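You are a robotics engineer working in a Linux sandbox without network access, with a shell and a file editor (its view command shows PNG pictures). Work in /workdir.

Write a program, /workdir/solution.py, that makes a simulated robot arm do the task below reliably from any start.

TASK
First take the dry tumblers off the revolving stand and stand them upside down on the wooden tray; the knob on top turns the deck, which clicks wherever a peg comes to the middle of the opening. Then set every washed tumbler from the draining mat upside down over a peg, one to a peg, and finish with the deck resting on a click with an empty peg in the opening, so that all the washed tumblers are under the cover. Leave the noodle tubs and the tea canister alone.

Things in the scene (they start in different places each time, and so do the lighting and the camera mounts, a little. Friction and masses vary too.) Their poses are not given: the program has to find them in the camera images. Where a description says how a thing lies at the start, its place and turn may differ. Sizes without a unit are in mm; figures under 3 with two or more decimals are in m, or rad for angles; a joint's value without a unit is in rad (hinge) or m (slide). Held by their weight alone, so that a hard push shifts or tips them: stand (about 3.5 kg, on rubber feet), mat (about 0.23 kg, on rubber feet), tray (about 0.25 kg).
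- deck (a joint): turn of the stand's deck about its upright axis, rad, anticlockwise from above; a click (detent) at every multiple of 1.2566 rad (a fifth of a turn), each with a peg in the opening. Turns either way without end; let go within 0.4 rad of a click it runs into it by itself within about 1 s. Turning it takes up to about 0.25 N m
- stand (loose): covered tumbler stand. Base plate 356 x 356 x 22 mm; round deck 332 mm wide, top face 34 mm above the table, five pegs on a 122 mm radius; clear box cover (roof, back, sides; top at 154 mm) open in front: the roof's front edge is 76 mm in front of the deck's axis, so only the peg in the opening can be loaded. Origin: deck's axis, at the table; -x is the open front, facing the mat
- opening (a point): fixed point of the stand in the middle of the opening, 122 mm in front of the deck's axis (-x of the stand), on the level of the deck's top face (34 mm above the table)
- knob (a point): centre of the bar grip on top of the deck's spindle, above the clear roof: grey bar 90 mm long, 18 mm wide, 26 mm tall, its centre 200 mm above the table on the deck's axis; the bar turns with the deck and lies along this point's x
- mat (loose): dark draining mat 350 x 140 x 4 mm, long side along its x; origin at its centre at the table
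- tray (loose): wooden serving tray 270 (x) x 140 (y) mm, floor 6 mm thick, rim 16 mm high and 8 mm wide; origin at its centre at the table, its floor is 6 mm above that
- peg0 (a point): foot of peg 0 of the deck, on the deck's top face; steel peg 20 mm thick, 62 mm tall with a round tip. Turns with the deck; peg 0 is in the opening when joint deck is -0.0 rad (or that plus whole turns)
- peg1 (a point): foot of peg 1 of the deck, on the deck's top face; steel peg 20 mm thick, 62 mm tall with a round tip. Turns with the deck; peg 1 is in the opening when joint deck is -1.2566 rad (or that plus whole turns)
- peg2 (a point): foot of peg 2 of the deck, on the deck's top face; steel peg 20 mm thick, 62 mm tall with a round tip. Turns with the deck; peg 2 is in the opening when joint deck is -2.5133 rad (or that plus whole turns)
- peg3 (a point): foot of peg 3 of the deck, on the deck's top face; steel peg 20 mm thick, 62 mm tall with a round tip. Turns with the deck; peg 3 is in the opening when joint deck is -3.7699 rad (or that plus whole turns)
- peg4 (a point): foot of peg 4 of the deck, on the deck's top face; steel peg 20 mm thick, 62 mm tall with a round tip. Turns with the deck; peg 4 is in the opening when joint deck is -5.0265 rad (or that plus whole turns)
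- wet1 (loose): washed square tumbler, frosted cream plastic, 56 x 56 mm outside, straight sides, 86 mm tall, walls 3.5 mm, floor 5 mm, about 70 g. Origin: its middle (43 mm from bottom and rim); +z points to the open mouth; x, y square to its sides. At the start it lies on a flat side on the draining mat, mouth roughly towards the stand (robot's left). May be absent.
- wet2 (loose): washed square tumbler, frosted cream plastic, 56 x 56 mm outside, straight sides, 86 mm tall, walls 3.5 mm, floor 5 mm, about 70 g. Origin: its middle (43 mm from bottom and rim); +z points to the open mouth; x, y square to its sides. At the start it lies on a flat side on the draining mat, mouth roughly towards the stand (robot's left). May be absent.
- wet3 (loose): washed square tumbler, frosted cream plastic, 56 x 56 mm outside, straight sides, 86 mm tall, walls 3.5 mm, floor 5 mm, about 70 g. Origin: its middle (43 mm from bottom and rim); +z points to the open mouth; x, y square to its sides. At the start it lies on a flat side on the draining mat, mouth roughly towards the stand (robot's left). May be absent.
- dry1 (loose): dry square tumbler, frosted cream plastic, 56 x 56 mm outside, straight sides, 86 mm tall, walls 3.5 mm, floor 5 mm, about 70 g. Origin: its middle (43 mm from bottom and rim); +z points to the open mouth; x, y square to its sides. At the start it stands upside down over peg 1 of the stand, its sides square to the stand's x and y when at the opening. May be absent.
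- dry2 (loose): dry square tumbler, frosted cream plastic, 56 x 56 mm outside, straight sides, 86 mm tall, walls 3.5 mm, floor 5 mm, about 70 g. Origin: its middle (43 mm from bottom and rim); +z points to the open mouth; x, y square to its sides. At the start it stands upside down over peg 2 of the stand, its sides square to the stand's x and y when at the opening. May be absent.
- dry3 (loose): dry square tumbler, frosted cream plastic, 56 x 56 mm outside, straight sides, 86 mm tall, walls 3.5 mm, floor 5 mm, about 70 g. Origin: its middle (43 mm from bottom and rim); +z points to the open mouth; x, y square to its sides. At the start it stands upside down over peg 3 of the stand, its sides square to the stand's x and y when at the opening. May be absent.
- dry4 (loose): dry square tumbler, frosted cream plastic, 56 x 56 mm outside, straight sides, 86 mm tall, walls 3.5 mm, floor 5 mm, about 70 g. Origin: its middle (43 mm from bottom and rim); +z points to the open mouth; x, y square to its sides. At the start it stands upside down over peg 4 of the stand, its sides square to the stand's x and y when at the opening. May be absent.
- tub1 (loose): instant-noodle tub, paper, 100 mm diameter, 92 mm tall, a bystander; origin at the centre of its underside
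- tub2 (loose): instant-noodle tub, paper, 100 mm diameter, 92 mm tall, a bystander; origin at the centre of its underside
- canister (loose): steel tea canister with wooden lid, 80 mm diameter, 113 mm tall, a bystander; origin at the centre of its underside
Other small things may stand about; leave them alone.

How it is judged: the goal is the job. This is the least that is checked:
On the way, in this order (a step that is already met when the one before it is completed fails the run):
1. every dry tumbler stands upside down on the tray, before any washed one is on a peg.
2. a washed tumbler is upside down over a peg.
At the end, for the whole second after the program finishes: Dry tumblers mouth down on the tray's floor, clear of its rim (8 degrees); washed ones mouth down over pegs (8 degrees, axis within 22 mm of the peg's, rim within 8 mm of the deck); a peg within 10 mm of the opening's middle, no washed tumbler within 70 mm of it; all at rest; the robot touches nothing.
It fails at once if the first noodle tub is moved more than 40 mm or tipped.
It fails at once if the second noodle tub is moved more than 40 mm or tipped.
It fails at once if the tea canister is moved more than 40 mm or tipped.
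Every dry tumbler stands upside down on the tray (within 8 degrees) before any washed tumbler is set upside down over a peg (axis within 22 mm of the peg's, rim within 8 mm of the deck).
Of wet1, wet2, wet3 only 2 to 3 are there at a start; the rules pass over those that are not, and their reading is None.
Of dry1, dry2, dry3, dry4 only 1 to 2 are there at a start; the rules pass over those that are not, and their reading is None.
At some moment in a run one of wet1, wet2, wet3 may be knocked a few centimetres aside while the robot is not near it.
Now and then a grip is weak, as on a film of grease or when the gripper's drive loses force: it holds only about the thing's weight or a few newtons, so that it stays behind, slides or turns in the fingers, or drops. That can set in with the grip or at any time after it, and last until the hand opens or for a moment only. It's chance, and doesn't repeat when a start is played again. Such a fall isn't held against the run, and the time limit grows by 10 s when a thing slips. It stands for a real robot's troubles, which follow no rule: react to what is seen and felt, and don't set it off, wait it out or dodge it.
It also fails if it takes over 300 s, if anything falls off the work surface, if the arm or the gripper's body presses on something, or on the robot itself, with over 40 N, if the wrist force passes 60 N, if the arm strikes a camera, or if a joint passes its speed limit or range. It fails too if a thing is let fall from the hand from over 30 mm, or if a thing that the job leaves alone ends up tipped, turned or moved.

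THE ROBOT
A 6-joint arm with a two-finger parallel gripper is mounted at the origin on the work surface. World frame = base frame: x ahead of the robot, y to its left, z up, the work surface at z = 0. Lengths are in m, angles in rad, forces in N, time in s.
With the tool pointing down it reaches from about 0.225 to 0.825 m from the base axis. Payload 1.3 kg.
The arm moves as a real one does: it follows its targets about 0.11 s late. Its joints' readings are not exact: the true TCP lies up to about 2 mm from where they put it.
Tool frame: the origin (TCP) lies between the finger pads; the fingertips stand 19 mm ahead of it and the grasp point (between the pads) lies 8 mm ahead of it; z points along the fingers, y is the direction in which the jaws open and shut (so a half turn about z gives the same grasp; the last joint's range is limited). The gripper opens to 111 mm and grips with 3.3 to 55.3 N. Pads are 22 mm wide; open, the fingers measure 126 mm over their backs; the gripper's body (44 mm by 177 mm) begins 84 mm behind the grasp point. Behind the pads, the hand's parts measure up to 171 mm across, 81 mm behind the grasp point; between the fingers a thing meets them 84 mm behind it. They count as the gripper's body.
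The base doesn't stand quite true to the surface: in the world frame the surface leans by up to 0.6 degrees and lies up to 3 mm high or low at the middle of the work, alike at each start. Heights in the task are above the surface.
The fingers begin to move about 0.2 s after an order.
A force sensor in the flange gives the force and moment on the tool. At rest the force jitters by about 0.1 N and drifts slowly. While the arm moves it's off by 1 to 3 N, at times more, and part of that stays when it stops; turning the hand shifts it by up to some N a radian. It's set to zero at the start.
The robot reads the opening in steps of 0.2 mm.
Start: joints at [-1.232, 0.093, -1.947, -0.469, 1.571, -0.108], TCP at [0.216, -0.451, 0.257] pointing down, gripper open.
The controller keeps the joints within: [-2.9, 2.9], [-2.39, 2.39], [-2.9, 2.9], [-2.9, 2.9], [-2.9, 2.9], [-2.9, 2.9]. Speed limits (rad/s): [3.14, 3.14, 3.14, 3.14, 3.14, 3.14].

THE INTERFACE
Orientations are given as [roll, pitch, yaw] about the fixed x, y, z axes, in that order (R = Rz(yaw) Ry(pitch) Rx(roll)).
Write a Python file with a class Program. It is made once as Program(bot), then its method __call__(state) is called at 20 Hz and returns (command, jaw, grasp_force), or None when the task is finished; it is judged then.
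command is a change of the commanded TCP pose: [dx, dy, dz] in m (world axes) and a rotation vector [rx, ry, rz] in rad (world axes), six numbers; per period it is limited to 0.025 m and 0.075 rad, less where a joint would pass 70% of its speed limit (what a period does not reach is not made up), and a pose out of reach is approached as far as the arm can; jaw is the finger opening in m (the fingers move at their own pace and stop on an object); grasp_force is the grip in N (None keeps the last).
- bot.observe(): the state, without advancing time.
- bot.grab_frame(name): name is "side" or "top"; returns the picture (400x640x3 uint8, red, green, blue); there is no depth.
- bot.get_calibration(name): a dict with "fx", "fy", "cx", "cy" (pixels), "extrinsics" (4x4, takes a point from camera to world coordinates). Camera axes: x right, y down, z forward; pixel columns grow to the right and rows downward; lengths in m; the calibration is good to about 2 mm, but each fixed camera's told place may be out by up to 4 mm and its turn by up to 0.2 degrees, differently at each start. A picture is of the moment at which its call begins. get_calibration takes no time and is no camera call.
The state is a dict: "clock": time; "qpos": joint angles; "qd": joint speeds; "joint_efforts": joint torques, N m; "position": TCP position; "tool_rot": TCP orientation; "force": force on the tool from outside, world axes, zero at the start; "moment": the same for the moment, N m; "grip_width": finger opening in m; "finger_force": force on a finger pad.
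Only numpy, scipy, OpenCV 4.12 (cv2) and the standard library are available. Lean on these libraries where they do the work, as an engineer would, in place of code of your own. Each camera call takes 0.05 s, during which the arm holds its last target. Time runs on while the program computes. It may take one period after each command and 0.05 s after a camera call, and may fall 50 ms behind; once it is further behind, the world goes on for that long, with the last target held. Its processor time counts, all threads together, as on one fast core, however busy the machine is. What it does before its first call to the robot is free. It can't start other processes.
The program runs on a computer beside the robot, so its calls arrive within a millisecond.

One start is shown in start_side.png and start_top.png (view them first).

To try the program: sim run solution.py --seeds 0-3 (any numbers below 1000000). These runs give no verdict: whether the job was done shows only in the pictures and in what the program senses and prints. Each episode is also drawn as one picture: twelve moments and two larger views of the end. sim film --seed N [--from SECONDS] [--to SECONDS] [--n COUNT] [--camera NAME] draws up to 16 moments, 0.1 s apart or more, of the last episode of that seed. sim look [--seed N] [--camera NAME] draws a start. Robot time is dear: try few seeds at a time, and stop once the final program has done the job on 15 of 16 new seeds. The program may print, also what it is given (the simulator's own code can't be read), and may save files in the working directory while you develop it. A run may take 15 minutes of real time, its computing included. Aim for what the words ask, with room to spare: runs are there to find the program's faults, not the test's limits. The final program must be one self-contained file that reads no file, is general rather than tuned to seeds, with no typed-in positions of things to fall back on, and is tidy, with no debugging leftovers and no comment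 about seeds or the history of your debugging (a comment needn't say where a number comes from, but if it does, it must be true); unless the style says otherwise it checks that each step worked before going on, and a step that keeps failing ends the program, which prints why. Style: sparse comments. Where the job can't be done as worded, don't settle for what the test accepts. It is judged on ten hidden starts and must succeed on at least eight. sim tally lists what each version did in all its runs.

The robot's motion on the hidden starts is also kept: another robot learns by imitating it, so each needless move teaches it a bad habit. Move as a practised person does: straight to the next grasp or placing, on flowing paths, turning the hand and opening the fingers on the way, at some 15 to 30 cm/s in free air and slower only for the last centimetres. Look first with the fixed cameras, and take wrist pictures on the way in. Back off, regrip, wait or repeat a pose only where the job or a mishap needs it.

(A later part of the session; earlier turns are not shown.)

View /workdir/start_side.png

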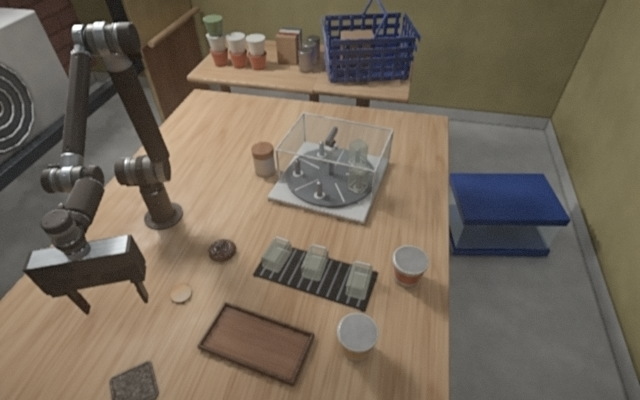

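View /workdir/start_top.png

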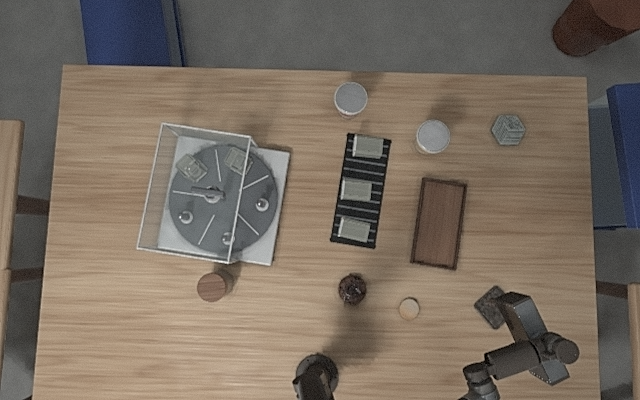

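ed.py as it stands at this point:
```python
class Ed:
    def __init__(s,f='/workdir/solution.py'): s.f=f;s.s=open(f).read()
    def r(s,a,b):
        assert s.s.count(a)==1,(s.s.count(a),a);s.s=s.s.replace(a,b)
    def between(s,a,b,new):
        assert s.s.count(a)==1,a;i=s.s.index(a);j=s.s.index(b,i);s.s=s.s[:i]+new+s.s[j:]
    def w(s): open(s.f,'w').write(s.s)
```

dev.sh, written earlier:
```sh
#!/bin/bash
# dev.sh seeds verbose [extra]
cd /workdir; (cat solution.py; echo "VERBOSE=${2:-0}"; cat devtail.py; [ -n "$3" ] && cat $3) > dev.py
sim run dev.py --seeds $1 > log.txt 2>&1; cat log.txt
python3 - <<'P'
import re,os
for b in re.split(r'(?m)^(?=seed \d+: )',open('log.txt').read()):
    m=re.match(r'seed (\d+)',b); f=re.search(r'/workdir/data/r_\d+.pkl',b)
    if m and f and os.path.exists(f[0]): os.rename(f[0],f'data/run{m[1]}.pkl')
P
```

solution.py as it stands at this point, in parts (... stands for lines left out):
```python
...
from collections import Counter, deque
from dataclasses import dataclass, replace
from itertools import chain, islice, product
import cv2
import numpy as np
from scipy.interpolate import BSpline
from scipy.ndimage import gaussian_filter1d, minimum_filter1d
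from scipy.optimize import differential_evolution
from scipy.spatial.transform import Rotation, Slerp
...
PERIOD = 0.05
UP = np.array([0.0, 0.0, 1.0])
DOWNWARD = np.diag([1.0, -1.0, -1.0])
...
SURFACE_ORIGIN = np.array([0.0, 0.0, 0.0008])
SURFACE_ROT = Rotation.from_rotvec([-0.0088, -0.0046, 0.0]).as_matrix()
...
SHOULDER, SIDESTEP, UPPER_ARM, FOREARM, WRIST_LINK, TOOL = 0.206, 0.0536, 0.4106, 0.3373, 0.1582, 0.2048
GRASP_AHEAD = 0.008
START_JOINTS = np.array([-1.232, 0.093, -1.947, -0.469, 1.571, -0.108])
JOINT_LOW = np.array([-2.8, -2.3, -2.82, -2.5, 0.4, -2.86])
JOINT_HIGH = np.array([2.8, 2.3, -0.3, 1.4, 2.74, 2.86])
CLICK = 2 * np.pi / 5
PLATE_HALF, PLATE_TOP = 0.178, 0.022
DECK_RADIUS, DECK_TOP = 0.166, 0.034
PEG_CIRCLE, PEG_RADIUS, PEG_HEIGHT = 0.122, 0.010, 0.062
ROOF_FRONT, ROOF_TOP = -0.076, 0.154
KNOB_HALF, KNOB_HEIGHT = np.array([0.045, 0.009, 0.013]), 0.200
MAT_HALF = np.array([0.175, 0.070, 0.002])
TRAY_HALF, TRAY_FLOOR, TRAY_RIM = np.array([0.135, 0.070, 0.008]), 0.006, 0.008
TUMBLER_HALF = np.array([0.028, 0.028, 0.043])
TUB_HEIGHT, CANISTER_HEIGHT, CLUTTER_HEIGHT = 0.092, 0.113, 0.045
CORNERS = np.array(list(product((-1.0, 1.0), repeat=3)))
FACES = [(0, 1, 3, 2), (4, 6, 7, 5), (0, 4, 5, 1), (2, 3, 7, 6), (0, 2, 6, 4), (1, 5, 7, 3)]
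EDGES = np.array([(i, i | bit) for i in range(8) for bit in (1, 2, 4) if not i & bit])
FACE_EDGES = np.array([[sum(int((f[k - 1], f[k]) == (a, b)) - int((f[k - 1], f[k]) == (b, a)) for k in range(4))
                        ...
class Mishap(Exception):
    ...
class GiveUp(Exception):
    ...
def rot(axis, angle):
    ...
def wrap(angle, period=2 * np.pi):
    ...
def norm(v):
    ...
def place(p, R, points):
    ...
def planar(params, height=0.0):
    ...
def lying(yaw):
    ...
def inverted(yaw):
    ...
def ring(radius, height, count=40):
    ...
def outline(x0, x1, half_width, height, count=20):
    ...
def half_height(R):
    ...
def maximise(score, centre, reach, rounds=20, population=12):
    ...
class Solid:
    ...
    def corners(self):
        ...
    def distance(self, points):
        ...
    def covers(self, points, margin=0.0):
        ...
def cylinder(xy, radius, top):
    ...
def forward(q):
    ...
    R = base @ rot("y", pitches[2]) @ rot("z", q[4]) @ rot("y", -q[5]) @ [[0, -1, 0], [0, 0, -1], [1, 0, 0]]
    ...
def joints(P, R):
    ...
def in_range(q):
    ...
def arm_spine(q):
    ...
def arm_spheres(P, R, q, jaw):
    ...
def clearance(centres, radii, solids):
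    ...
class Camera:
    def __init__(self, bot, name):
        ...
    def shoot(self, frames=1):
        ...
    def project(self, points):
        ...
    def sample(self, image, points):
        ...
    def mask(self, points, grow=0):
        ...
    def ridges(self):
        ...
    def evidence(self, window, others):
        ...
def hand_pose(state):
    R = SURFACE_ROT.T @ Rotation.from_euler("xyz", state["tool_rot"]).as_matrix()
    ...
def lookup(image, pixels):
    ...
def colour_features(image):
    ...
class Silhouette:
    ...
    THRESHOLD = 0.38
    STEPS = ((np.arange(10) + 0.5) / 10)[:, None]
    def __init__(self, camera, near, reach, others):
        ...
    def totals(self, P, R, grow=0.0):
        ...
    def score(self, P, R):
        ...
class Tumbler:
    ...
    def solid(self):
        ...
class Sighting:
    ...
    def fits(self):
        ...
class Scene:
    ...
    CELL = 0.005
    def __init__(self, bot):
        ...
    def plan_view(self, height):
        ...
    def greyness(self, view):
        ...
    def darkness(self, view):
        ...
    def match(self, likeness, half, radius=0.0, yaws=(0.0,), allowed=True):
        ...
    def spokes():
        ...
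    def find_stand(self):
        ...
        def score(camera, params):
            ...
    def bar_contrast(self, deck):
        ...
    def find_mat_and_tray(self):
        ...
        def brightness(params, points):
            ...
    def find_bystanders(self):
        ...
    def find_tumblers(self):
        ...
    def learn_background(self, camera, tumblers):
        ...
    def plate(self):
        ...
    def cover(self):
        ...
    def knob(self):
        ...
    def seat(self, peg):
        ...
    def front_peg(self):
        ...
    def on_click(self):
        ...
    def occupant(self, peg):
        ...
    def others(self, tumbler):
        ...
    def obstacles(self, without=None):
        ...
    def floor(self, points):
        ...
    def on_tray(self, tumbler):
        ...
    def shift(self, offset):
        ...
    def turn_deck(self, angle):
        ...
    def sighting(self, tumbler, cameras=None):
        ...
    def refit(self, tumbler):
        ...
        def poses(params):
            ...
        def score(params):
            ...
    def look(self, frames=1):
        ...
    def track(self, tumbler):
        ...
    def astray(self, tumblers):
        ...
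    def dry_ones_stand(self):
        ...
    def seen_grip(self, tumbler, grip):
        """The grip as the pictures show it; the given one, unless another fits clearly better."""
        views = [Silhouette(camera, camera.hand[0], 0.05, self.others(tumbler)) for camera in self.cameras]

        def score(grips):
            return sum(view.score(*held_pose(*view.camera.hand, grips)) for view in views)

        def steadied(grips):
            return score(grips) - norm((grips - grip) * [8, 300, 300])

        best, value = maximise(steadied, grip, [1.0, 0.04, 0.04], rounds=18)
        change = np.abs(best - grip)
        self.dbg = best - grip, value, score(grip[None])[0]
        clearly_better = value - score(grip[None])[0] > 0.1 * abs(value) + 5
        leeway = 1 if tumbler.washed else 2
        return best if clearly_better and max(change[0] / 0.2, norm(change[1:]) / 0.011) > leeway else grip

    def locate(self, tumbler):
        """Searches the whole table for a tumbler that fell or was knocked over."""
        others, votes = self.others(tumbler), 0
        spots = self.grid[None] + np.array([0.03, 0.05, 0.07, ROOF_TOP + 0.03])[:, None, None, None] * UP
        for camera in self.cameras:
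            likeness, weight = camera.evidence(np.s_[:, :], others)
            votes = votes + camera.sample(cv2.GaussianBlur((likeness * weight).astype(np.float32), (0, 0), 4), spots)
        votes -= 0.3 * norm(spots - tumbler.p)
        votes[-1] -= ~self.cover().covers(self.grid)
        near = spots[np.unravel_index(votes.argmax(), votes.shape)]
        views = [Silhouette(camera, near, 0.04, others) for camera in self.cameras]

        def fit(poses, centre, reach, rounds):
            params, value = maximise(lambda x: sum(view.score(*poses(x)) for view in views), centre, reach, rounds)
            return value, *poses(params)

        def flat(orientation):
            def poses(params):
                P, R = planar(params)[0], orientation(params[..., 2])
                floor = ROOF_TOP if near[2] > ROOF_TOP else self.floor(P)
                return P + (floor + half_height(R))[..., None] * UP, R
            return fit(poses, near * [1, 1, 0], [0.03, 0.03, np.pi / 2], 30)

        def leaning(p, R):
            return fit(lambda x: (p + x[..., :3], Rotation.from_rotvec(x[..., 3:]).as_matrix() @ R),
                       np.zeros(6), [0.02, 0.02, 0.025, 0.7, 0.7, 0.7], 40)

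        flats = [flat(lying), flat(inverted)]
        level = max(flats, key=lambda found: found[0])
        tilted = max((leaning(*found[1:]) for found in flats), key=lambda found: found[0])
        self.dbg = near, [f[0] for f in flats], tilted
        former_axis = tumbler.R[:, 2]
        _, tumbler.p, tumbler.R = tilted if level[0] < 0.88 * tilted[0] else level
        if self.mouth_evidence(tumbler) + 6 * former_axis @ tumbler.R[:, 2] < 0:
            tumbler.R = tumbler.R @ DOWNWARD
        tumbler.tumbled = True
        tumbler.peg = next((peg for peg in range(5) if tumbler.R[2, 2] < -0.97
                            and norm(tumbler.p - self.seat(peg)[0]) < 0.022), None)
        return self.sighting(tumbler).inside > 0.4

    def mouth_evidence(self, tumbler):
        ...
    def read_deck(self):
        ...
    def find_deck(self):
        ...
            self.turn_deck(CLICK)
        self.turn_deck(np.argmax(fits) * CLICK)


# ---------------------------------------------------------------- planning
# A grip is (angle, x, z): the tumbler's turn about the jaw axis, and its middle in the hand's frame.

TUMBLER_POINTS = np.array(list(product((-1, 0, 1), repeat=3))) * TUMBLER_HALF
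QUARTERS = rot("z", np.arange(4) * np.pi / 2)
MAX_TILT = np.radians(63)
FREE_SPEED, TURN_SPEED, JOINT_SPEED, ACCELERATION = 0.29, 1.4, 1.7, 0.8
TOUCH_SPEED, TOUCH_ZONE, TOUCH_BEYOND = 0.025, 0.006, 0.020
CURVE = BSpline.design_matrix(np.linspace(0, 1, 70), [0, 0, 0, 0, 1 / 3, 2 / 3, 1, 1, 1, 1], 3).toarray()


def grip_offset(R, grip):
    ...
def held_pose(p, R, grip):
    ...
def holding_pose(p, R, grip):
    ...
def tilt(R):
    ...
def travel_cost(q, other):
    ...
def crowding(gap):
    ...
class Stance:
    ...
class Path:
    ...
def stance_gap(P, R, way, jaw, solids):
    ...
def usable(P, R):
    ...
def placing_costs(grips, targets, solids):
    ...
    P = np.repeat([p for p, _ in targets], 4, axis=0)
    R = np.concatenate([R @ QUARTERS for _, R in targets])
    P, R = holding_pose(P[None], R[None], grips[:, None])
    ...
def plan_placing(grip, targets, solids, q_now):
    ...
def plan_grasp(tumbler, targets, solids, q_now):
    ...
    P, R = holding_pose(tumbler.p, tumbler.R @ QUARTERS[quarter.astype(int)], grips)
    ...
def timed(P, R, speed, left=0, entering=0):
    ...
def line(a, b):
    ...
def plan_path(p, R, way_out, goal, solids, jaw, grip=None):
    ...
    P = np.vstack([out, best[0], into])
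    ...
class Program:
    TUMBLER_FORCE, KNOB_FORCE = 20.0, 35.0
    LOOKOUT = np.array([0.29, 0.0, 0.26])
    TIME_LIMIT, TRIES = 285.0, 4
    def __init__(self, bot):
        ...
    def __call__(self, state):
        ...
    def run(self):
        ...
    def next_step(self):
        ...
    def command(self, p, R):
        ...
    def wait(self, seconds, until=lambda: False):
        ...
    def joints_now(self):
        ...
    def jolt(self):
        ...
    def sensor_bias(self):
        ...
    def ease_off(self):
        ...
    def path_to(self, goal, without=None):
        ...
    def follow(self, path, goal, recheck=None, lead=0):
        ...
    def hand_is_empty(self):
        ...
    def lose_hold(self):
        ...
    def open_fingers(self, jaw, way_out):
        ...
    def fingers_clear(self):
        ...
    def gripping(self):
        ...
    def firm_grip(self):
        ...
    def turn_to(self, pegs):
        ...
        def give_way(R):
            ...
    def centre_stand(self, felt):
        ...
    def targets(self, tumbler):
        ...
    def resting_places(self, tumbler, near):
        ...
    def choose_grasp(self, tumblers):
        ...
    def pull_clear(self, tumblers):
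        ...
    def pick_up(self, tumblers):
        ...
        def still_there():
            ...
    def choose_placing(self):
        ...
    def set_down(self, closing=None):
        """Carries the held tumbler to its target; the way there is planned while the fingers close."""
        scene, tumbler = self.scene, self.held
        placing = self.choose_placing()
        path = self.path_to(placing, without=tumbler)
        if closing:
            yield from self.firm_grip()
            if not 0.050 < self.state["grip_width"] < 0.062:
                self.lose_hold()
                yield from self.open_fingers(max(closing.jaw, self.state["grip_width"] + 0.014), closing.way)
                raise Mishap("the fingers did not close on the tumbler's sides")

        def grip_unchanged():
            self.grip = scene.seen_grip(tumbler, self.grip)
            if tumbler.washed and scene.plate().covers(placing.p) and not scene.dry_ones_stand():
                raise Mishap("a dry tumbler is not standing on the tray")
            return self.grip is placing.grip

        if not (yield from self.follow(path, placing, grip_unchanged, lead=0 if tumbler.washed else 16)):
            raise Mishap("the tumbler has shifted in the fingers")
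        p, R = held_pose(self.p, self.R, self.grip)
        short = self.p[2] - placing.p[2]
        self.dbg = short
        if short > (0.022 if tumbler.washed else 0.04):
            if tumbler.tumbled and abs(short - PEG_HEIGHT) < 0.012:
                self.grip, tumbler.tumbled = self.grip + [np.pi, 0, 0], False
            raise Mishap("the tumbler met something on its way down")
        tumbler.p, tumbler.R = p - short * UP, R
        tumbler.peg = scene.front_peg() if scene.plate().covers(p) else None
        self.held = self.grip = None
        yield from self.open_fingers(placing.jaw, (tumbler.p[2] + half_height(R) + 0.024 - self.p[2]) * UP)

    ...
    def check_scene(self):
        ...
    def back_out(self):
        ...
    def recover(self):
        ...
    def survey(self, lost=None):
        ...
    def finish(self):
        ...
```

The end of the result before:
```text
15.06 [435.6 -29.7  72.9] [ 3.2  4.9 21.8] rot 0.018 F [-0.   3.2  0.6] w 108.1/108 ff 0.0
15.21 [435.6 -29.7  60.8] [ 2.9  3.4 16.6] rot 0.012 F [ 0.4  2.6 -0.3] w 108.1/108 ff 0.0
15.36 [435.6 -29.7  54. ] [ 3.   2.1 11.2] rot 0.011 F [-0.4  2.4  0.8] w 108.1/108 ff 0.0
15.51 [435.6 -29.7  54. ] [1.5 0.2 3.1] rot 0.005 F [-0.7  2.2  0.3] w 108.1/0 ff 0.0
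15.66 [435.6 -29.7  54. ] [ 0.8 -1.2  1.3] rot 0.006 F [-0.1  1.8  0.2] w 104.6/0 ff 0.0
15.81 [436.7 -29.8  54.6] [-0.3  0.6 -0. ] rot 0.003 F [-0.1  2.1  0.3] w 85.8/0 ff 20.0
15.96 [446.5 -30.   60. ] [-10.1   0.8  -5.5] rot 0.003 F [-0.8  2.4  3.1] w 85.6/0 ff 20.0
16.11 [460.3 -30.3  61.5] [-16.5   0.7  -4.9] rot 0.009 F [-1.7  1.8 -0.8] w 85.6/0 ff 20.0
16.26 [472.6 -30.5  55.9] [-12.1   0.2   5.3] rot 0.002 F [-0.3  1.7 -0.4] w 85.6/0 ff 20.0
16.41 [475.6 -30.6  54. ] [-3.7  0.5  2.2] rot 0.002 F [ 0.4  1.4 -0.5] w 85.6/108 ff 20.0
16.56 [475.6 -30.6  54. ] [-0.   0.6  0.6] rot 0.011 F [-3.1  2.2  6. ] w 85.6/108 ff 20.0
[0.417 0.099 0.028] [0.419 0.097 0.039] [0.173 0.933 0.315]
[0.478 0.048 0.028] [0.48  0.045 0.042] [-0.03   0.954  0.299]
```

```bash
cd /workdir; python3 - <<'E'
from ed import Ed
e=Ed()
e.r('''        _, tumbler.p, tumbler.R = tilted if level[0] < 0.88 * tilted[0] else level
''','''        body = place(level[1] + 0.006 * UP, level[2], TUMBLER_POINTS)[None]
        could_lean = clearance(body, 0.0, self.obstacles(tumbler))[0] < 0
        _, tumbler.p, tumbler.R = tilted if level[0] < (0.96 if could_lean else 0.9) * tilted[0] else level
''')
e.r("> 0.1 * abs(value) + 5","> 0.08 * abs(value) + 5")
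e.r("self.follow(path, placing, grip_unchanged, lead=0 if tumbler.washed else 16)","self.follow(path, placing, grip_unchanged)")
e.r("TUMBLER_POINTS = np.array(list(product((-1, 0, 1), repeat=3))) * TUMBLER_HALF\n","")
e.r("FACES = [","TUMBLER_POINTS = np.array(list(product((-1, 0, 1), repeat=3))) * TUMBLER_HALF\nFACES = [")
e.w()
E
./dev.sh 11,12 0
cat > pl.py <<'E'
import sys,pickle
from solution import *
im=np.full((1000,1900,3),255,np.uint8)
for k,s in enumerate(sys.argv[1:]):
    L=pickle.load(open(f'data/run{s}.pkl','rb'))['log'];t=np.array([l[0]['clock'] for l in L]);H=[hand_pose(l[0]) for l in L];P=np.array([h[0] for h in H]);R=Rotation.from_matrix([h[1] for h in H])
    v=norm(np.diff(P,axis=0))/np.diff(t);w=(R[1:]*R[:-1].inv()).magnitude()/np.diff(t);g=np.array([l[0]['grip_width'] for l in L])
    y0=480+500*k
    for y,c in ((v*1300,(255,0,0)),(w*150,(0,160,0)),(P[1:,2]*1500,(0,0,255)),(g[1:]*1000,(0,0,0))):
        cv2.polylines(im,[np.c_[t[1:]*1880/t[-1],y0-y].astype(np.int32)],False,c,1)
    for x in range(0,int(t[-1]),2): cv2.putText(im,str(x),(int(x*1880/t[-1]),y0+15),0,.4,(0,0,0))
cv2.imwrite('z1.png',im)
E
python3 pl.py 11 12
```

View /workdir/z1.png

```text
seed 11: ran (59.35 s, 1.55 s of it while the program computed)
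  peaks (forces smoothed over 0.04 s; joint_speed as a share of its limit): {'wrist_N': 8.84, 'joint_speed': 0.54}
  printed:
      6.1 shift [ 2.899 -1.989  0.   ]
      12.2 grip 0.0  [-0.086  0.003  0.017] 148 125 19ms
      13.3 release short -0.0
      20.2 shift [ 0.119 -0.002  0.   ]
      26.4 grip 0.0  [0.099 0.    0.012] 153 132 20ms
      27.5 release short -0.0
      29.7 locate True [ 0.771 -0.052  0.028] [-0.266  0.964 -0.   ] None [0.779 0.074 1.   ] mouth 42 [527. 446. 539.] 241ms
    29.7 s: a tumbler has moved; aiming again
      34.7 grip -0.79  [-0.106 -0.007  0.006] 216 210 20ms
      36.0 release short 3.9
      40.4 shift [0.06  0.005 0.   ]
      45.0 release short -31.0
    45.0 s: a tumbler was too close to something for the fingers
      51.5 grip -1.05  [-0.036 -0.007 -0.   ] 228 215 19ms
      52.8 release short 5.5
      57.1 shift [ 0.024 -0.01   0.   ]
    Done: dry tumblers on the tray, washed ones under the cover.
    /workdir/data/r_23839.pkl
seed 12: ran (54.19 s, 0.99 s of it while the program computed)
  peaks (forces smoothed over 0.04 s; joint_speed as a share of its limit): {'wrist_N': 10.21, 'joint_speed': 0.52}
  printed:
      6.1 shift [ 0.671 -3.297  0.   ]
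      11.8 grip 0.0  [0.08  0.001 0.012] 152 132 22ms
      12.9 release short -0.1
      19.4 shift [-0.043 -0.117  0.   ]
      19.4 locate True [ 0.542 -0.066  0.032] [-0.024  1.    -0.   ] None [0.894 0.087 0.999] mouth 61 [631. 540. 652.] 230ms
      25.2 grip 0.0  [ 0.133 -0.     0.007] 127 112 22ms
      26.3 release short -0.0
      32.8 grip -0.79  [-0.11  -0.004 -0.   ] 209 202 19ms
      34.1 release short 4.7
      38.5 shift [-0.029 -0.052  0.   ]
      44.9 grip 0.92  [0.053 0.003 0.   ] 208 204 20ms
      46.3 release short 2.4
      51.9 shift [-0.01  -0.045  0.   ]
    Done: dry tumblers on the tray, washed ones under the cover.
    /workdir/data/r_23841.pkl
seed 11 drawn, picture: /workdir/pics/film_33_11.png
seed 12 drawn, picture: /workdir/pics/film_33_12.png
2 run
```

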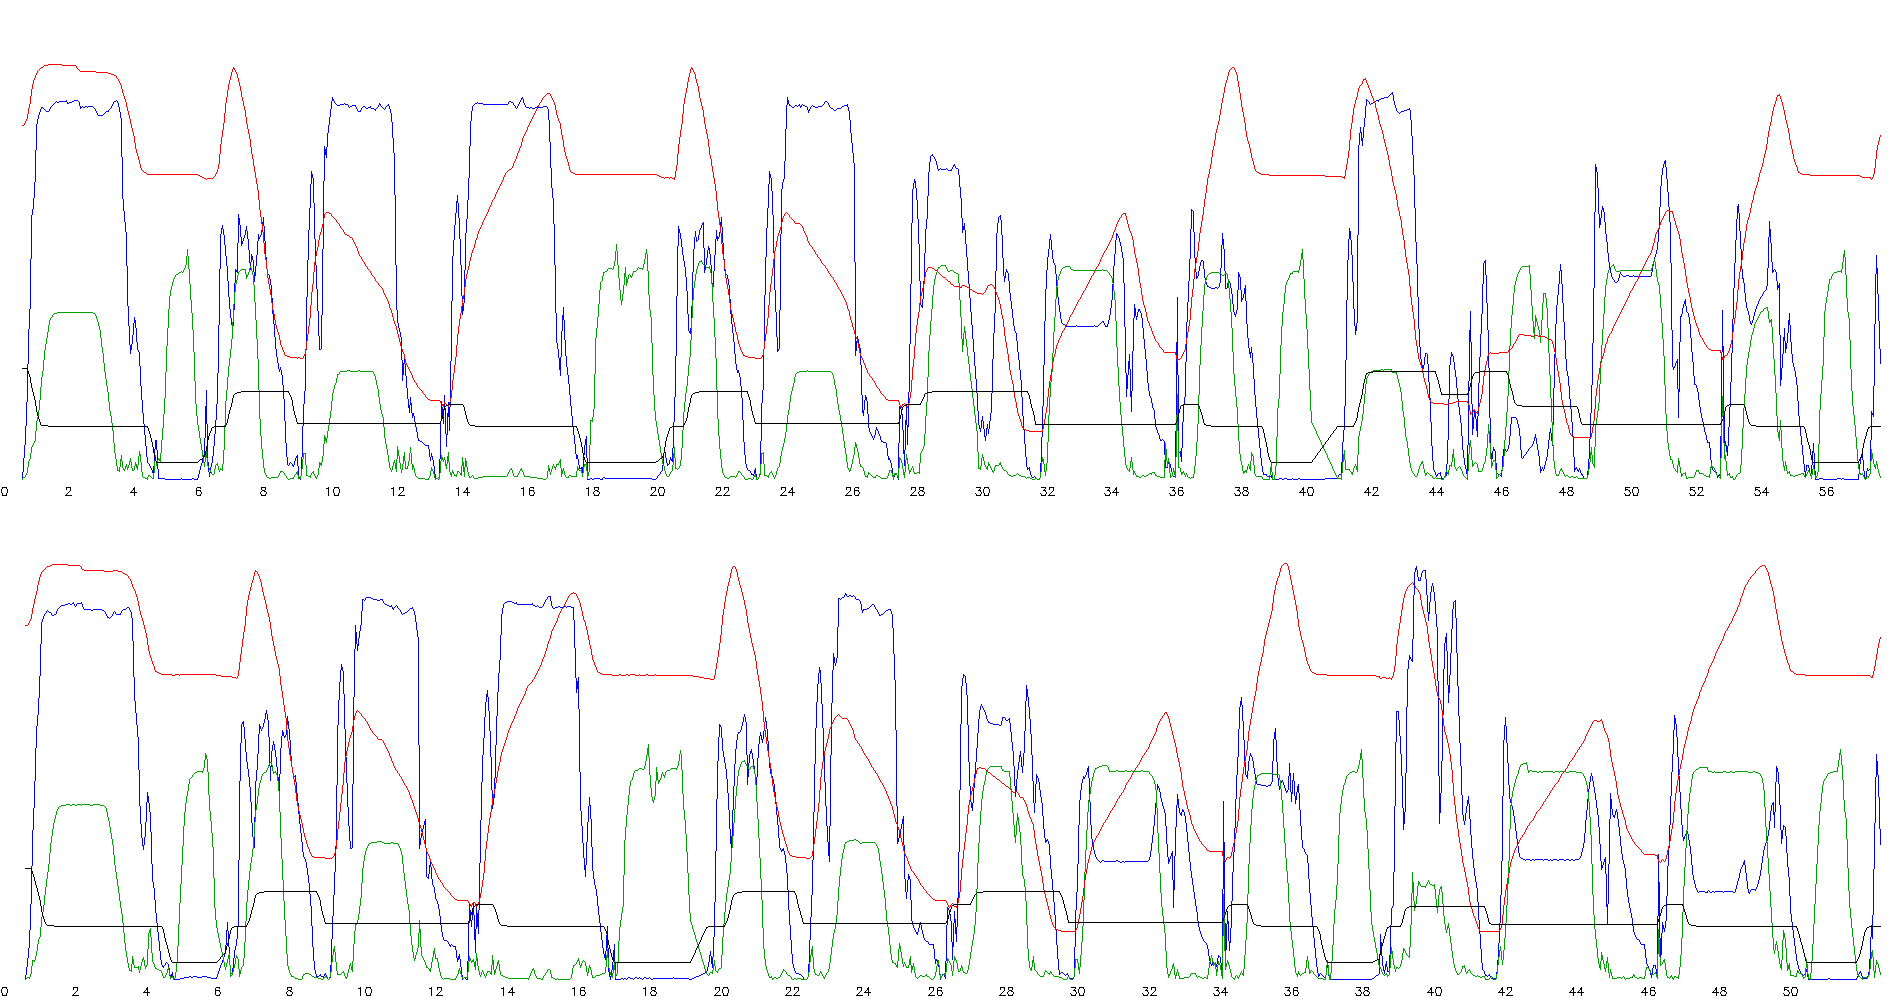

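View /workdir/pics/film_33_11.png

```bash
cd /workdir; sim tally | cut -c1-220; sed -n '/^class Program/,$p' solution.py; awk 'length>120' solution.py; wc -l solution.py
```

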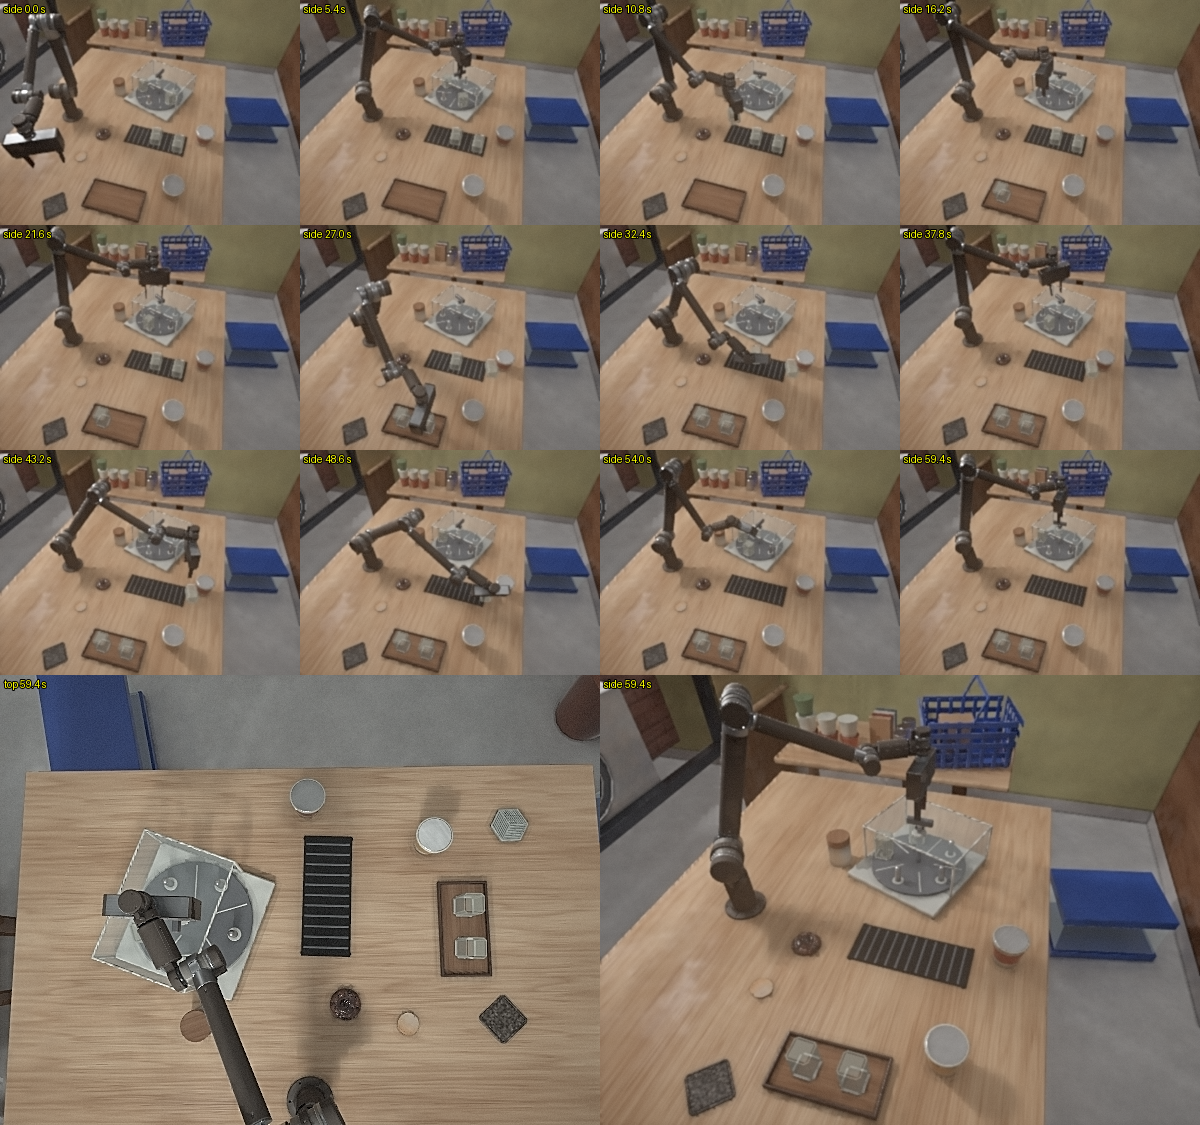

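```text
version 1, grab.py: 2 runs, on seeds 0-1; peak wrist force 1 N, highest fall 0 mm, largest shift of a thing to be left alone 0 mm
version 2, grab.py: 12 runs, on seeds 0-11; peak wrist force 1 N, highest fall 0 mm, largest shift of a thing to be left alone 0 mm
version 3, probe.py: 1 runs, on seeds 0; peak wrist force 13 N, highest fall 0 mm, largest shift of a thing to be left alone 0 mm
version 4, dev.py: 1 runs, on seeds 0; peak wrist force 20 N, highest fall 0 mm, largest shift of a thing to be left alone 0 mm
version 5, dev.py: 4 runs, on seeds 1-4; peak wrist force 16 N, highest fall 0 mm, largest shift of a thing to be left alone 0 mm
version 6, dev.py: 1 runs, on seeds 2; peak wrist force 17 N, highest fall 64 mm, largest shift of a thing to be left alone 0 mm
version 7, dev.py: 4 runs, on seeds 5-8; peak wrist force 15 N, highest fall 88 mm, largest shift of a thing to be left alone 0 mm
version 8, dev.py: 4 runs, on seeds 5,7,9-10; peak wrist force 22 N, highest fall 108 mm, largest shift of a thing to be left alone 1 mm
version 9, dev.py: 2 runs, on seeds 2,4; peak wrist force 16 N, highest fall 5 mm, largest shift of a thing to be left alone 0 mm
version 10, dev.py: 2 runs, on seeds 11-12; peak wrist force 10 N, highest fall 0 mm, largest shift of a thing to be left alone 0 mm
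The program as it stands hasn't run.
class Program:
    TUMBLER_FORCE, KNOB_FORCE = 20.0, 35.0
    LOOKOUT = np.array([0.29, 0.0, 0.26])
    TIME_LIMIT, TRIES = 285.0, 4

    def __init__(self, bot):
        self.bot = bot
        self.state = bot.observe()
        p, R = forward(START_JOINTS)
        self.p, self.R = hand_pose({"position": p, "tool_rot": Rotation.from_matrix(R).as_euler("xyz")})
        self.jaw, self.force = self.state["grip_width"], self.TUMBLER_FORCE
        self.forces = deque(maxlen=8)
        self.unloaded = []
        self.way_out = np.zeros(3)
        self.scene = self.held = self.grip = self.lost = self.picked_from = None
        self.deck_in_doubt = self.stand_felt = False
        self.steps = self.run()

    def __call__(self, state):
        self.state = state
        self.forces.append(state["force"])
        return next(self.steps, None)

    def run(self):
        failures = Counter()
        try:
            self.scene = Scene(self.bot)
            while self.state["clock"] < self.TIME_LIMIT:
                try:
                    if (yield from self.next_step()):
                        print("Done: dry tumblers on the tray, washed ones under the cover.")
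                        return
                except Mishap as mishap:
                    print(f"{self.state['clock']:.1f} s: {mishap}")
                    failures[str(mishap)] += 1
                    if failures[str(mishap)] > self.TRIES:
                        raise GiveUp(f"{mishap}, again and again") from None
                    yield from self.recover()
            raise GiveUp("out of time")
        except GiveUp as reason:
            print(f"Stopped: {reason}.")

    def next_step(self):
        """Does the next thing that the scene calls for; True once the job is seen to be done."""
        scene = self.scene
        front = scene.front_peg()
        dry = [t for t in scene.tumblers if not t.washed and not scene.on_tray(t)]
        loose = [t for t in dry or [t for t in scene.tumblers if t.washed] if t.peg is None]
        in_the_way = [t for t in loose if scene.plate().covers(t.p, 0.02)]
        off_click = not scene.on_click()
        if self.held:
            yield from self.set_down()
        elif in_the_way or (dry and loose):
            yield from self.pick_up(in_the_way or loose)
        elif dry and (off_click or scene.occupant(front) not in dry):
            yield from self.turn_to([t.peg for t in dry])
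        elif dry:
            yield from self.pick_up([scene.occupant(front)])
        elif off_click or scene.occupant(front):
            yield from self.turn_to([peg for peg in range(5) if not scene.occupant(peg)])
        elif loose:
            yield from self.pick_up(loose)
        else:
            yield from self.finish()
            return True
        return False

    # -- moving

    def command(self, p, R):
        turn = Rotation.from_matrix(R @ self.R.T).as_rotvec()
        shift = p - self.p - GRASP_AHEAD * (R[:, 2] - self.R[:, 2])
        self.p, self.R = p, R
        return np.r_[SURFACE_ROT @ shift, SURFACE_ROT @ turn], self.jaw, self.force

    def wait(self, seconds, until=lambda: False):
        for _ in range(round(seconds / PERIOD)):
            if until():
                return
            yield self.command(self.p, self.R)

    def joints_now(self):
        return joints(self.p[None], self.R[None])[0]

    def jolt(self):
        """The change of force over the last moments, which the sensor's slow drift does not reach."""
        forces = np.array(self.forces)
        return forces[-1] - np.median(forces[:5], axis=0)

    def sensor_bias(self):
        """The part of the force reading that turns with the hand, from readings in free air."""
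        A = np.vstack([np.c_[R, np.eye(3)] for R, _ in self.unloaded])
        readings = np.concatenate([force for _, force in self.unloaded])
        return np.linalg.solve(A.T @ A + 0.1 * np.eye(6), A.T @ readings)[:3]

    def ease_off(self):
        """Takes the target back to where the arm is, so that it stops pressing."""
        p, _ = hand_pose(self.state)
        yield self.command(self.p + np.clip(p - self.p, -0.014, 0.014), self.R)

    def path_to(self, goal, without=None):
        jaw = self.jaw if self.held is None else 2 * TUMBLER_HALF[0]
        path = plan_path(self.p, self.R, self.way_out, goal, self.scene.obstacles(without), jaw, self.grip)
        if path is None:
            raise GiveUp("there is no free way for the arm")
        return path

    def follow(self, path, goal, recheck=None, lead=0):
        """Runs a path; True unless recheck, which gets pictures taken on the way in, calls it off."""
        check_at = max(path.entering - lead, 3)
        self.forces.clear()
        for i, (p, R) in enumerate(zip(path.P, path.R)):
            if i == path.left and not self.held:
                self.jaw = goal.jaw
            if recheck and i == check_at - 3:
                self.scene.side.shoot()
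            if recheck and i == check_at:
                self.scene.top.shoot()
                if not recheck():
                    return False
            yield self.command(p, R)
            self.way_out = path.P[np.clip(i, path.left, path.entering)] - p
            if self.held:
                self.held.p, self.held.R = held_pose(p, R, self.grip)
            if path.left < i < path.entering:
                self.unloaded.append((hand_pose(self.state)[1], self.state["force"]))
            if self.hand_is_empty():
                self.lose_hold()
                raise Mishap("the tumbler has left the fingers")
            if self.held and i > path.entering + 2 and self.jolt()[2] > 3.5:
                yield from self.ease_off()
                return True
            if norm(self.jolt()) > 12:
                yield from self.ease_off()
                raise Mishap("the hand bumped into something")
        return True

    def hand_is_empty(self):
        return self.held and self.state["grip_width"] < 0.045

    def lose_hold(self):
        self.lost, self.held, self.grip, self.jaw = self.held, None, None, 0.088

    def open_fingers(self, jaw, way_out):
        self.jaw, self.way_out = jaw, way_out
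        yield self.command(self.p, self.R)

    def fingers_clear(self):
        return self.wait(1.5, until=lambda: self.state["grip_width"] > self.jaw - 0.012)

    def gripping(self):
        return self.state["finger_force"] > 0.5 * self.force or self.state["grip_width"] < 0.01

    def firm_grip(self):
        """Waits for the closing fingers, and takes hold again if they feel weak."""
        yield from self.wait(0.7, until=self.gripping)
        if not self.gripping():
            print(f"{self.state['clock']:.1f} s: the grip feels weak; taking hold again")
            self.jaw = self.state["grip_width"] + 0.02
            yield from self.fingers_clear()
            self.jaw = 0.0
            yield from self.wait(0.9, until=self.gripping)

    # -- the knob

    def turn_to(self, pegs):
        """Turns the handiest of these pegs into the opening."""
        scene, options = self.scene, []
        knob = scene.knob().p + 0.003 * UP
        for peg, flip in product(pegs, (0, np.pi)):
            angle = wrap(-peg * CLICK - scene.deck)
            sweep = inverted(scene.stand_yaw + scene.deck + flip + np.linspace(0, angle, 40))
            q = joints(np.tile(knob, (40, 1)), sweep)
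            if in_range(q).all() and np.abs(np.diff(q[:, 5])).max() < 1:
                options.append((10 * abs(angle) + travel_cost(q[0], self.joints_now()) + 0.3 * abs(q[-1, 5]),
                                angle, sweep))
        if not options:
            raise GiveUp("the knob is out of reach")
        _, angle, sweep = min(options, key=lambda option: option[0])
        goal = Stance(knob, sweep[0], 0.035 * UP, 0.054)
        path = self.path_to(goal)
        yield from self.fingers_clear()
        self.deck_in_doubt = True
        yield from self.follow(path, goal)

        self.jaw, self.force = 0.0, self.KNOB_FORCE
        yield self.command(self.p, self.R)
        scene.look()
        bias = self.sensor_bias()
        zero = np.median(list(self.forces)[-4:], axis=0) - self.R @ bias

        def give_way(R):
            """Turns to R while yielding sideways, so that the hand finds the knob's true axis."""
            push = (self.state["force"] - hand_pose(self.state)[1] @ bias - zero) * [1, 1, 0]
            return self.command(self.p + 4e-5 * push * max(0, 1 - 1 / max(norm(push), 1)), R)

        if scene.astray([t for t in scene.tumblers if t.peg is not None]):
            yield from self.open_fingers(goal.jaw, goal.way)
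            raise Mishap("a tumbler is not on its peg")
        for _ in range(12):
            if self.gripping():
                break
            yield give_way(self.R)
        if not 0.014 < self.state["grip_width"] < 0.026:
            yield from self.open_fingers(goal.jaw, goal.way)
            raise Mishap("the fingers missed the knob")

        felt = []
        for R in timed(np.tile(knob, (40, 1)), sweep, FREE_SPEED).R:
            yield give_way(R)
            felt.append(hand_pose(self.state))
            if self.state["grip_width"] > 0.027 or norm(self.jolt()) > 25:
                scene.turn_deck(Rotation.from_matrix(felt[-1][1] @ sweep[0].T).as_rotvec()[2])
                yield from self.open_fingers(0.1, goal.way)
                raise Mishap("the knob did not follow the hand")
        yield from self.open_fingers(goal.jaw, goal.way)
        scene.turn_deck(angle)
        self.deck_in_doubt = False
        self.centre_stand(felt)
        scene.look()
        self.check_scene()

    def centre_stand(self, felt):
        """The bar's centre line passes through the axis at every angle of the turn."""
        across = np.array([R[:2, 1] for _, R in felt])
        misses = np.array([(p - self.scene.stand)[:2] @ R[:2, 1] for p, R in felt])
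        offset = np.r_[np.linalg.solve(across.T @ across + 0.5 * np.eye(2), across.T @ misses), 0]
        self.dbg = offset
        self.scene.shift(offset / 2 if self.stand_felt else offset)
        self.stand_felt = True

    # -- the tumblers

    def targets(self, tumbler):
        """Poses in which this tumbler's part of the job is done."""
        scene = self.scene
        if tumbler.washed:
            return [scene.seat(scene.front_peg())]
        R = scene.tray.R @ DOWNWARD
        for places in ((-0.06, 0.06), (-0.08, -0.03, 0.0, 0.03, 0.08)):
            spots = [scene.tray.p * [1, 1, 0] + scene.tray.R @ [x, 0, TRAY_FLOOR + TUMBLER_HALF[2]] for x in places]
            spots = [p for p in spots if all(other.distance(p) > 0.055 for other in scene.others(tumbler))]
            if spots:
                return [(p, R) for p in spots]
        raise GiveUp("there is no room on the tray")

    def resting_places(self, tumbler, near):
        """Free, level places to put a tumbler down, from which a new grasp takes it to its target."""
        scene = self.scene
        solids = scene.obstacles(tumbler)
        tall = [s for s in solids if s is not scene.mat]
        spots = scene.grid[::6, ::6].reshape(-1, 3)
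        spots = spots[(np.abs(norm(spots) - 0.52) < 0.16) & (spots[:, 0] > 0.33)]
        for p in spots[np.argsort(norm(spots - near))]:
            for R in (lying(np.arctan2(p[1], p[0]) + np.pi / 2), inverted(scene.stand_yaw)):
                footprint = place(p, R, TUMBLER_POINTS * 1.15)
                floor = scene.floor(footprint)
                if np.ptp(floor) > 0.005 or min(s.distance(footprint + half_height(R) * UP).min() for s in tall) < 0.025:
                    continue
                resting = replace(tumbler, p=p + (floor.max() + half_height(R)) * UP, R=R)
                if plan_grasp(resting, self.targets(tumbler), solids, self.joints_now()):
                    yield [(resting.p, resting.R)]

    def choose_grasp(self, tumblers):
        """A grasp that leads straight to a target or, failing that, to a place for a second grasp."""
        scene, q = self.scene, self.joints_now()
        plans = [(plan_grasp(t, self.targets(t), scene.obstacles(t), q), t) for t in tumblers]
        plans = [plan for plan in plans if plan[0]]
        if plans:
            return min(plans, key=lambda plan: plan[0].cost)
        for tumbler in tumblers:
            for resting in islice(self.resting_places(tumbler, tumbler.p), 16):
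                if grasp := plan_grasp(tumbler, resting, scene.obstacles(tumbler), q):
                    return grasp, tumbler
        return None, None

    def pull_clear(self, tumblers):
        """Takes a lying tumbler by its ends and draws it away from whatever leaves no room for the fingers."""
        scene, q = self.scene, self.joints_now()
        neighbours = [t for t in scene.tumblers if t.peg is None and t not in tumblers
                      and any(norm(t.p - stuck.p) < 0.09 for stuck in tumblers)]
        for tumbler, distance, sign in product(tumblers + neighbours, (0.04, 0.06, 0.09), (-1, 1)):
            solids, axis = scene.obstacles(tumbler), tumbler.R[:, 2]
            if abs(axis[2]) > 0.3:
                continue
            hands = inverted(np.arctan2(axis[1], axis[0]) + np.array([0.5, -0.5]) * np.pi)
            pull = sign * distance * hands[0, :, 0]
            moved = replace(tumbler, p=tumbler.p + pull)
            pinch = np.tile(tumbler.p + 0.022 * UP, (2, 1))
            cost = (travel_cost(joints(pinch, hands), q) + crowding(stance_gap(pinch, hands, 0.04 * UP, 0.108, solids))
                    + crowding(stance_gap(pinch + pull, hands, 0.04 * UP, 0.108, solids)))
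            cost[~usable(pinch, hands)] = np.inf
            body = place(moved.p + 0.01 * UP, moved.R, TUMBLER_POINTS)[None]
            if (np.isfinite(cost.min()) and clearance(body, 0.0, solids)[0] > 0.004
                    and plan_grasp(moved, [(moved.p, moved.R)], solids, q)):
                break
        else:
            raise GiveUp("a tumbler lies where the fingers cannot get at it")
        goal = Stance(pinch[0], hands[cost.argmin()], 0.035 * UP, 0.108)
        path = self.path_to(goal)
        yield from self.fingers_clear()
        yield from self.follow(path, goal)
        self.jaw, self.force = 0.0, self.TUMBLER_FORCE
        yield from self.firm_grip()
        if self.state["grip_width"] > 0.078:
            share = np.linspace(0, 1, 30)[:, None]
            P = goal.p + share * pull + 0.008 * np.sin(np.pi * share) * UP
            for p in timed(P, np.tile(self.R, (len(P), 1, 1)), 0.1).P:
                yield self.command(p, self.R)
            tumbler.p = moved.p
        yield from self.open_fingers(goal.jaw, goal.way)
        raise Mishap("a tumbler was too close to something for the fingers")

    def pick_up(self, tumblers):
        scene = self.scene
        grasp, tumbler = self.choose_grasp(tumblers)
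        if not grasp:
            yield from self.pull_clear(tumblers)
        around = [t for t in scene.tumblers if t.peg is None and norm(t.p - tumbler.p) < 0.16]
        before = [replace(t) for t in around]

        def still_there():
            if scene.astray(around) or tumbler.washed and not scene.dry_ones_stand():
                raise Mishap("a tumbler is no longer where it was")
            return all(norm(t.p - was.p) < 0.009 and t.R[:, 2] @ was.R[:, 2] > 0.98 for t, was in zip(around, before))

        path = self.path_to(grasp)
        yield from self.fingers_clear()
        if not (yield from self.follow(path, grasp, still_there if tumbler.peg is None else None, lead=7)):
            print(f"{self.state['clock']:.1f} s: a tumbler has moved; aiming again")
            return
        self.jaw, self.force = 0.0, self.TUMBLER_FORCE
        self.held, self.grip, self.picked_from = tumbler, grasp.grip, replace(tumbler)
        tumbler.peg = None
        on_deck = scene.plate().covers(tumbler.p)
        self.way_out = (DECK_TOP + PEG_HEIGHT + 0.016 - tumbler.p[2] + half_height(tumbler.R) if on_deck else 0.02) * UP
        yield self.command(self.p, self.R)
        yield from self.set_down(closing=grasp)

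    def choose_placing(self):
        scene, tumbler, q = self.scene, self.held, self.joints_now()
        its_turn = not tumbler.washed or all(t.washed or scene.on_tray(t) for t in scene.tumblers)
        for targets in chain([self.targets(tumbler)] * its_turn, islice(self.resting_places(tumbler, self.p), 30)):
            if placing := plan_placing(self.grip, targets, scene.obstacles(tumbler), q):
                if scene.plate().covers(placing.p):
                    placing.way = (PEG_HEIGHT + 0.014) * UP
                return placing
        raise GiveUp("there is nowhere to put the tumbler")

    def set_down(self, closing=None):
        """Carries the held tumbler to its target; the way there is planned while the fingers close."""
        scene, tumbler = self.scene, self.held
        placing = self.choose_placing()
        path = self.path_to(placing, without=tumbler)
        if closing:
            yield from self.firm_grip()
            if not 0.050 < self.state["grip_width"] < 0.062:
                self.lose_hold()
                yield from self.open_fingers(max(closing.jaw, self.state["grip_width"] + 0.014), closing.way)
                raise Mishap("the fingers did not close on the tumbler's sides")

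        def grip_unchanged():
            self.grip = scene.seen_grip(tumbler, self.grip)
            if tumbler.washed and scene.plate().covers(placing.p) and not scene.dry_ones_stand():
                raise Mishap("a dry tumbler is not standing on the tray")
            return self.grip is placing.grip

        if not (yield from self.follow(path, placing, grip_unchanged)):
            raise Mishap("the tumbler has shifted in the fingers")
        p, R = held_pose(self.p, self.R, self.grip)
        short = self.p[2] - placing.p[2]
        self.dbg = short
        if short > (0.022 if tumbler.washed else 0.04):
            if tumbler.tumbled and abs(short - PEG_HEIGHT) < 0.012:
                self.grip, tumbler.tumbled = self.grip + [np.pi, 0, 0], False
            raise Mishap("the tumbler met something on its way down")
        tumbler.p, tumbler.R = p - short * UP, R
        tumbler.peg = scene.front_peg() if scene.plate().covers(p) else None
        self.held = self.grip = None
        yield from self.open_fingers(placing.jaw, (tumbler.p[2] + half_height(R) + 0.024 - self.p[2]) * UP)

    # -- checking and recovering

    def check_scene(self):
        if self.scene.astray(self.scene.tumblers):
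            raise Mishap("a tumbler is not where it should be")

    def back_out(self):
        yield from self.fingers_clear() if not self.held else ()
        if norm(self.way_out) > 0.003:
            P = line(self.p, self.p + self.way_out)
            for p in timed(P, np.tile(self.R, (len(P), 1, 1)), 0.15).P:
                yield self.command(p, self.R)
        self.way_out = np.zeros(3)

    def recover(self):
        """Frees the hand and brings the picture of the scene up to date."""
        scene = self.scene
        yield from self.back_out()
        yield from self.wait(1.0 if self.deck_in_doubt else 0.3)
        if self.hand_is_empty():
            self.lose_hold()
        lost, self.lost = self.lost, None
        scene.look()
        if self.deck_in_doubt:
            scene.find_deck()
            self.deck_in_doubt = False
        if self.held:
            self.grip = scene.seen_grip(self.held, self.grip)
            if scene.astray([t for t in scene.tumblers if not t.washed and t is not self.held]):
                yield from self.survey()
            return
        if lost:
            front, last_held = scene.front_peg(), replace(lost)
            for guess in (self.picked_from, Tumbler(lost.washed, *scene.seat(front), front)):
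                lost.p, lost.R, lost.peg = guess.p, guess.R, guess.peg
                seen = scene.sighting(lost)
                if seen.fits() and seen.in_view > 0.3:
                    break
            else:
                lost.p, lost.R, lost.peg = last_held.p, last_held.R, None
                yield from self.survey(lost)
        if scene.astray(scene.tumblers):
            yield from self.survey()

    def survey(self, lost=None):
        """Draws the arm back out of the cameras' way and searches for whatever is not in its place."""
        scene = self.scene
        lookout = Stance(self.LOOKOUT, inverted(0.0), 0.005 * UP, 0.088)
        if lost:
            scene.tumblers.remove(lost)
        try:
            yield from self.follow(self.path_to(lookout, without=self.held), lookout)
        except Mishap as mishap:
            raise GiveUp(f"{mishap} while drawing back") from None
        self.way_out = np.zeros(3)
        yield from self.wait(0.2)
        scene.look(frames=2)
        scene.read_deck()
        missing = scene.astray([t for t in scene.tumblers if t is not self.held])
        scene.tumblers = [t for t in scene.tumblers if t not in missing]
        for tumbler in missing + ([lost] if lost else []):
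            if not scene.locate(tumbler):
                raise GiveUp("a tumbler cannot be found")
            scene.tumblers.append(tumbler)

    def finish(self):
        yield from self.back_out()
        scene = self.scene
        scene.look()
        scene.read_deck()
        if not scene.on_click():
            raise Mishap("the deck is not on its click")
        self.check_scene()
        if not all(t.washed or scene.on_tray(t) for t in scene.tumblers):
            raise Mishap("a dry tumbler is not clear of the tray's rim")
                if np.ptp(floor) > 0.005 or min(s.distance(footprint + half_height(R) * UP).min() for s in tall) < 0.025:
1377 solution.py
```

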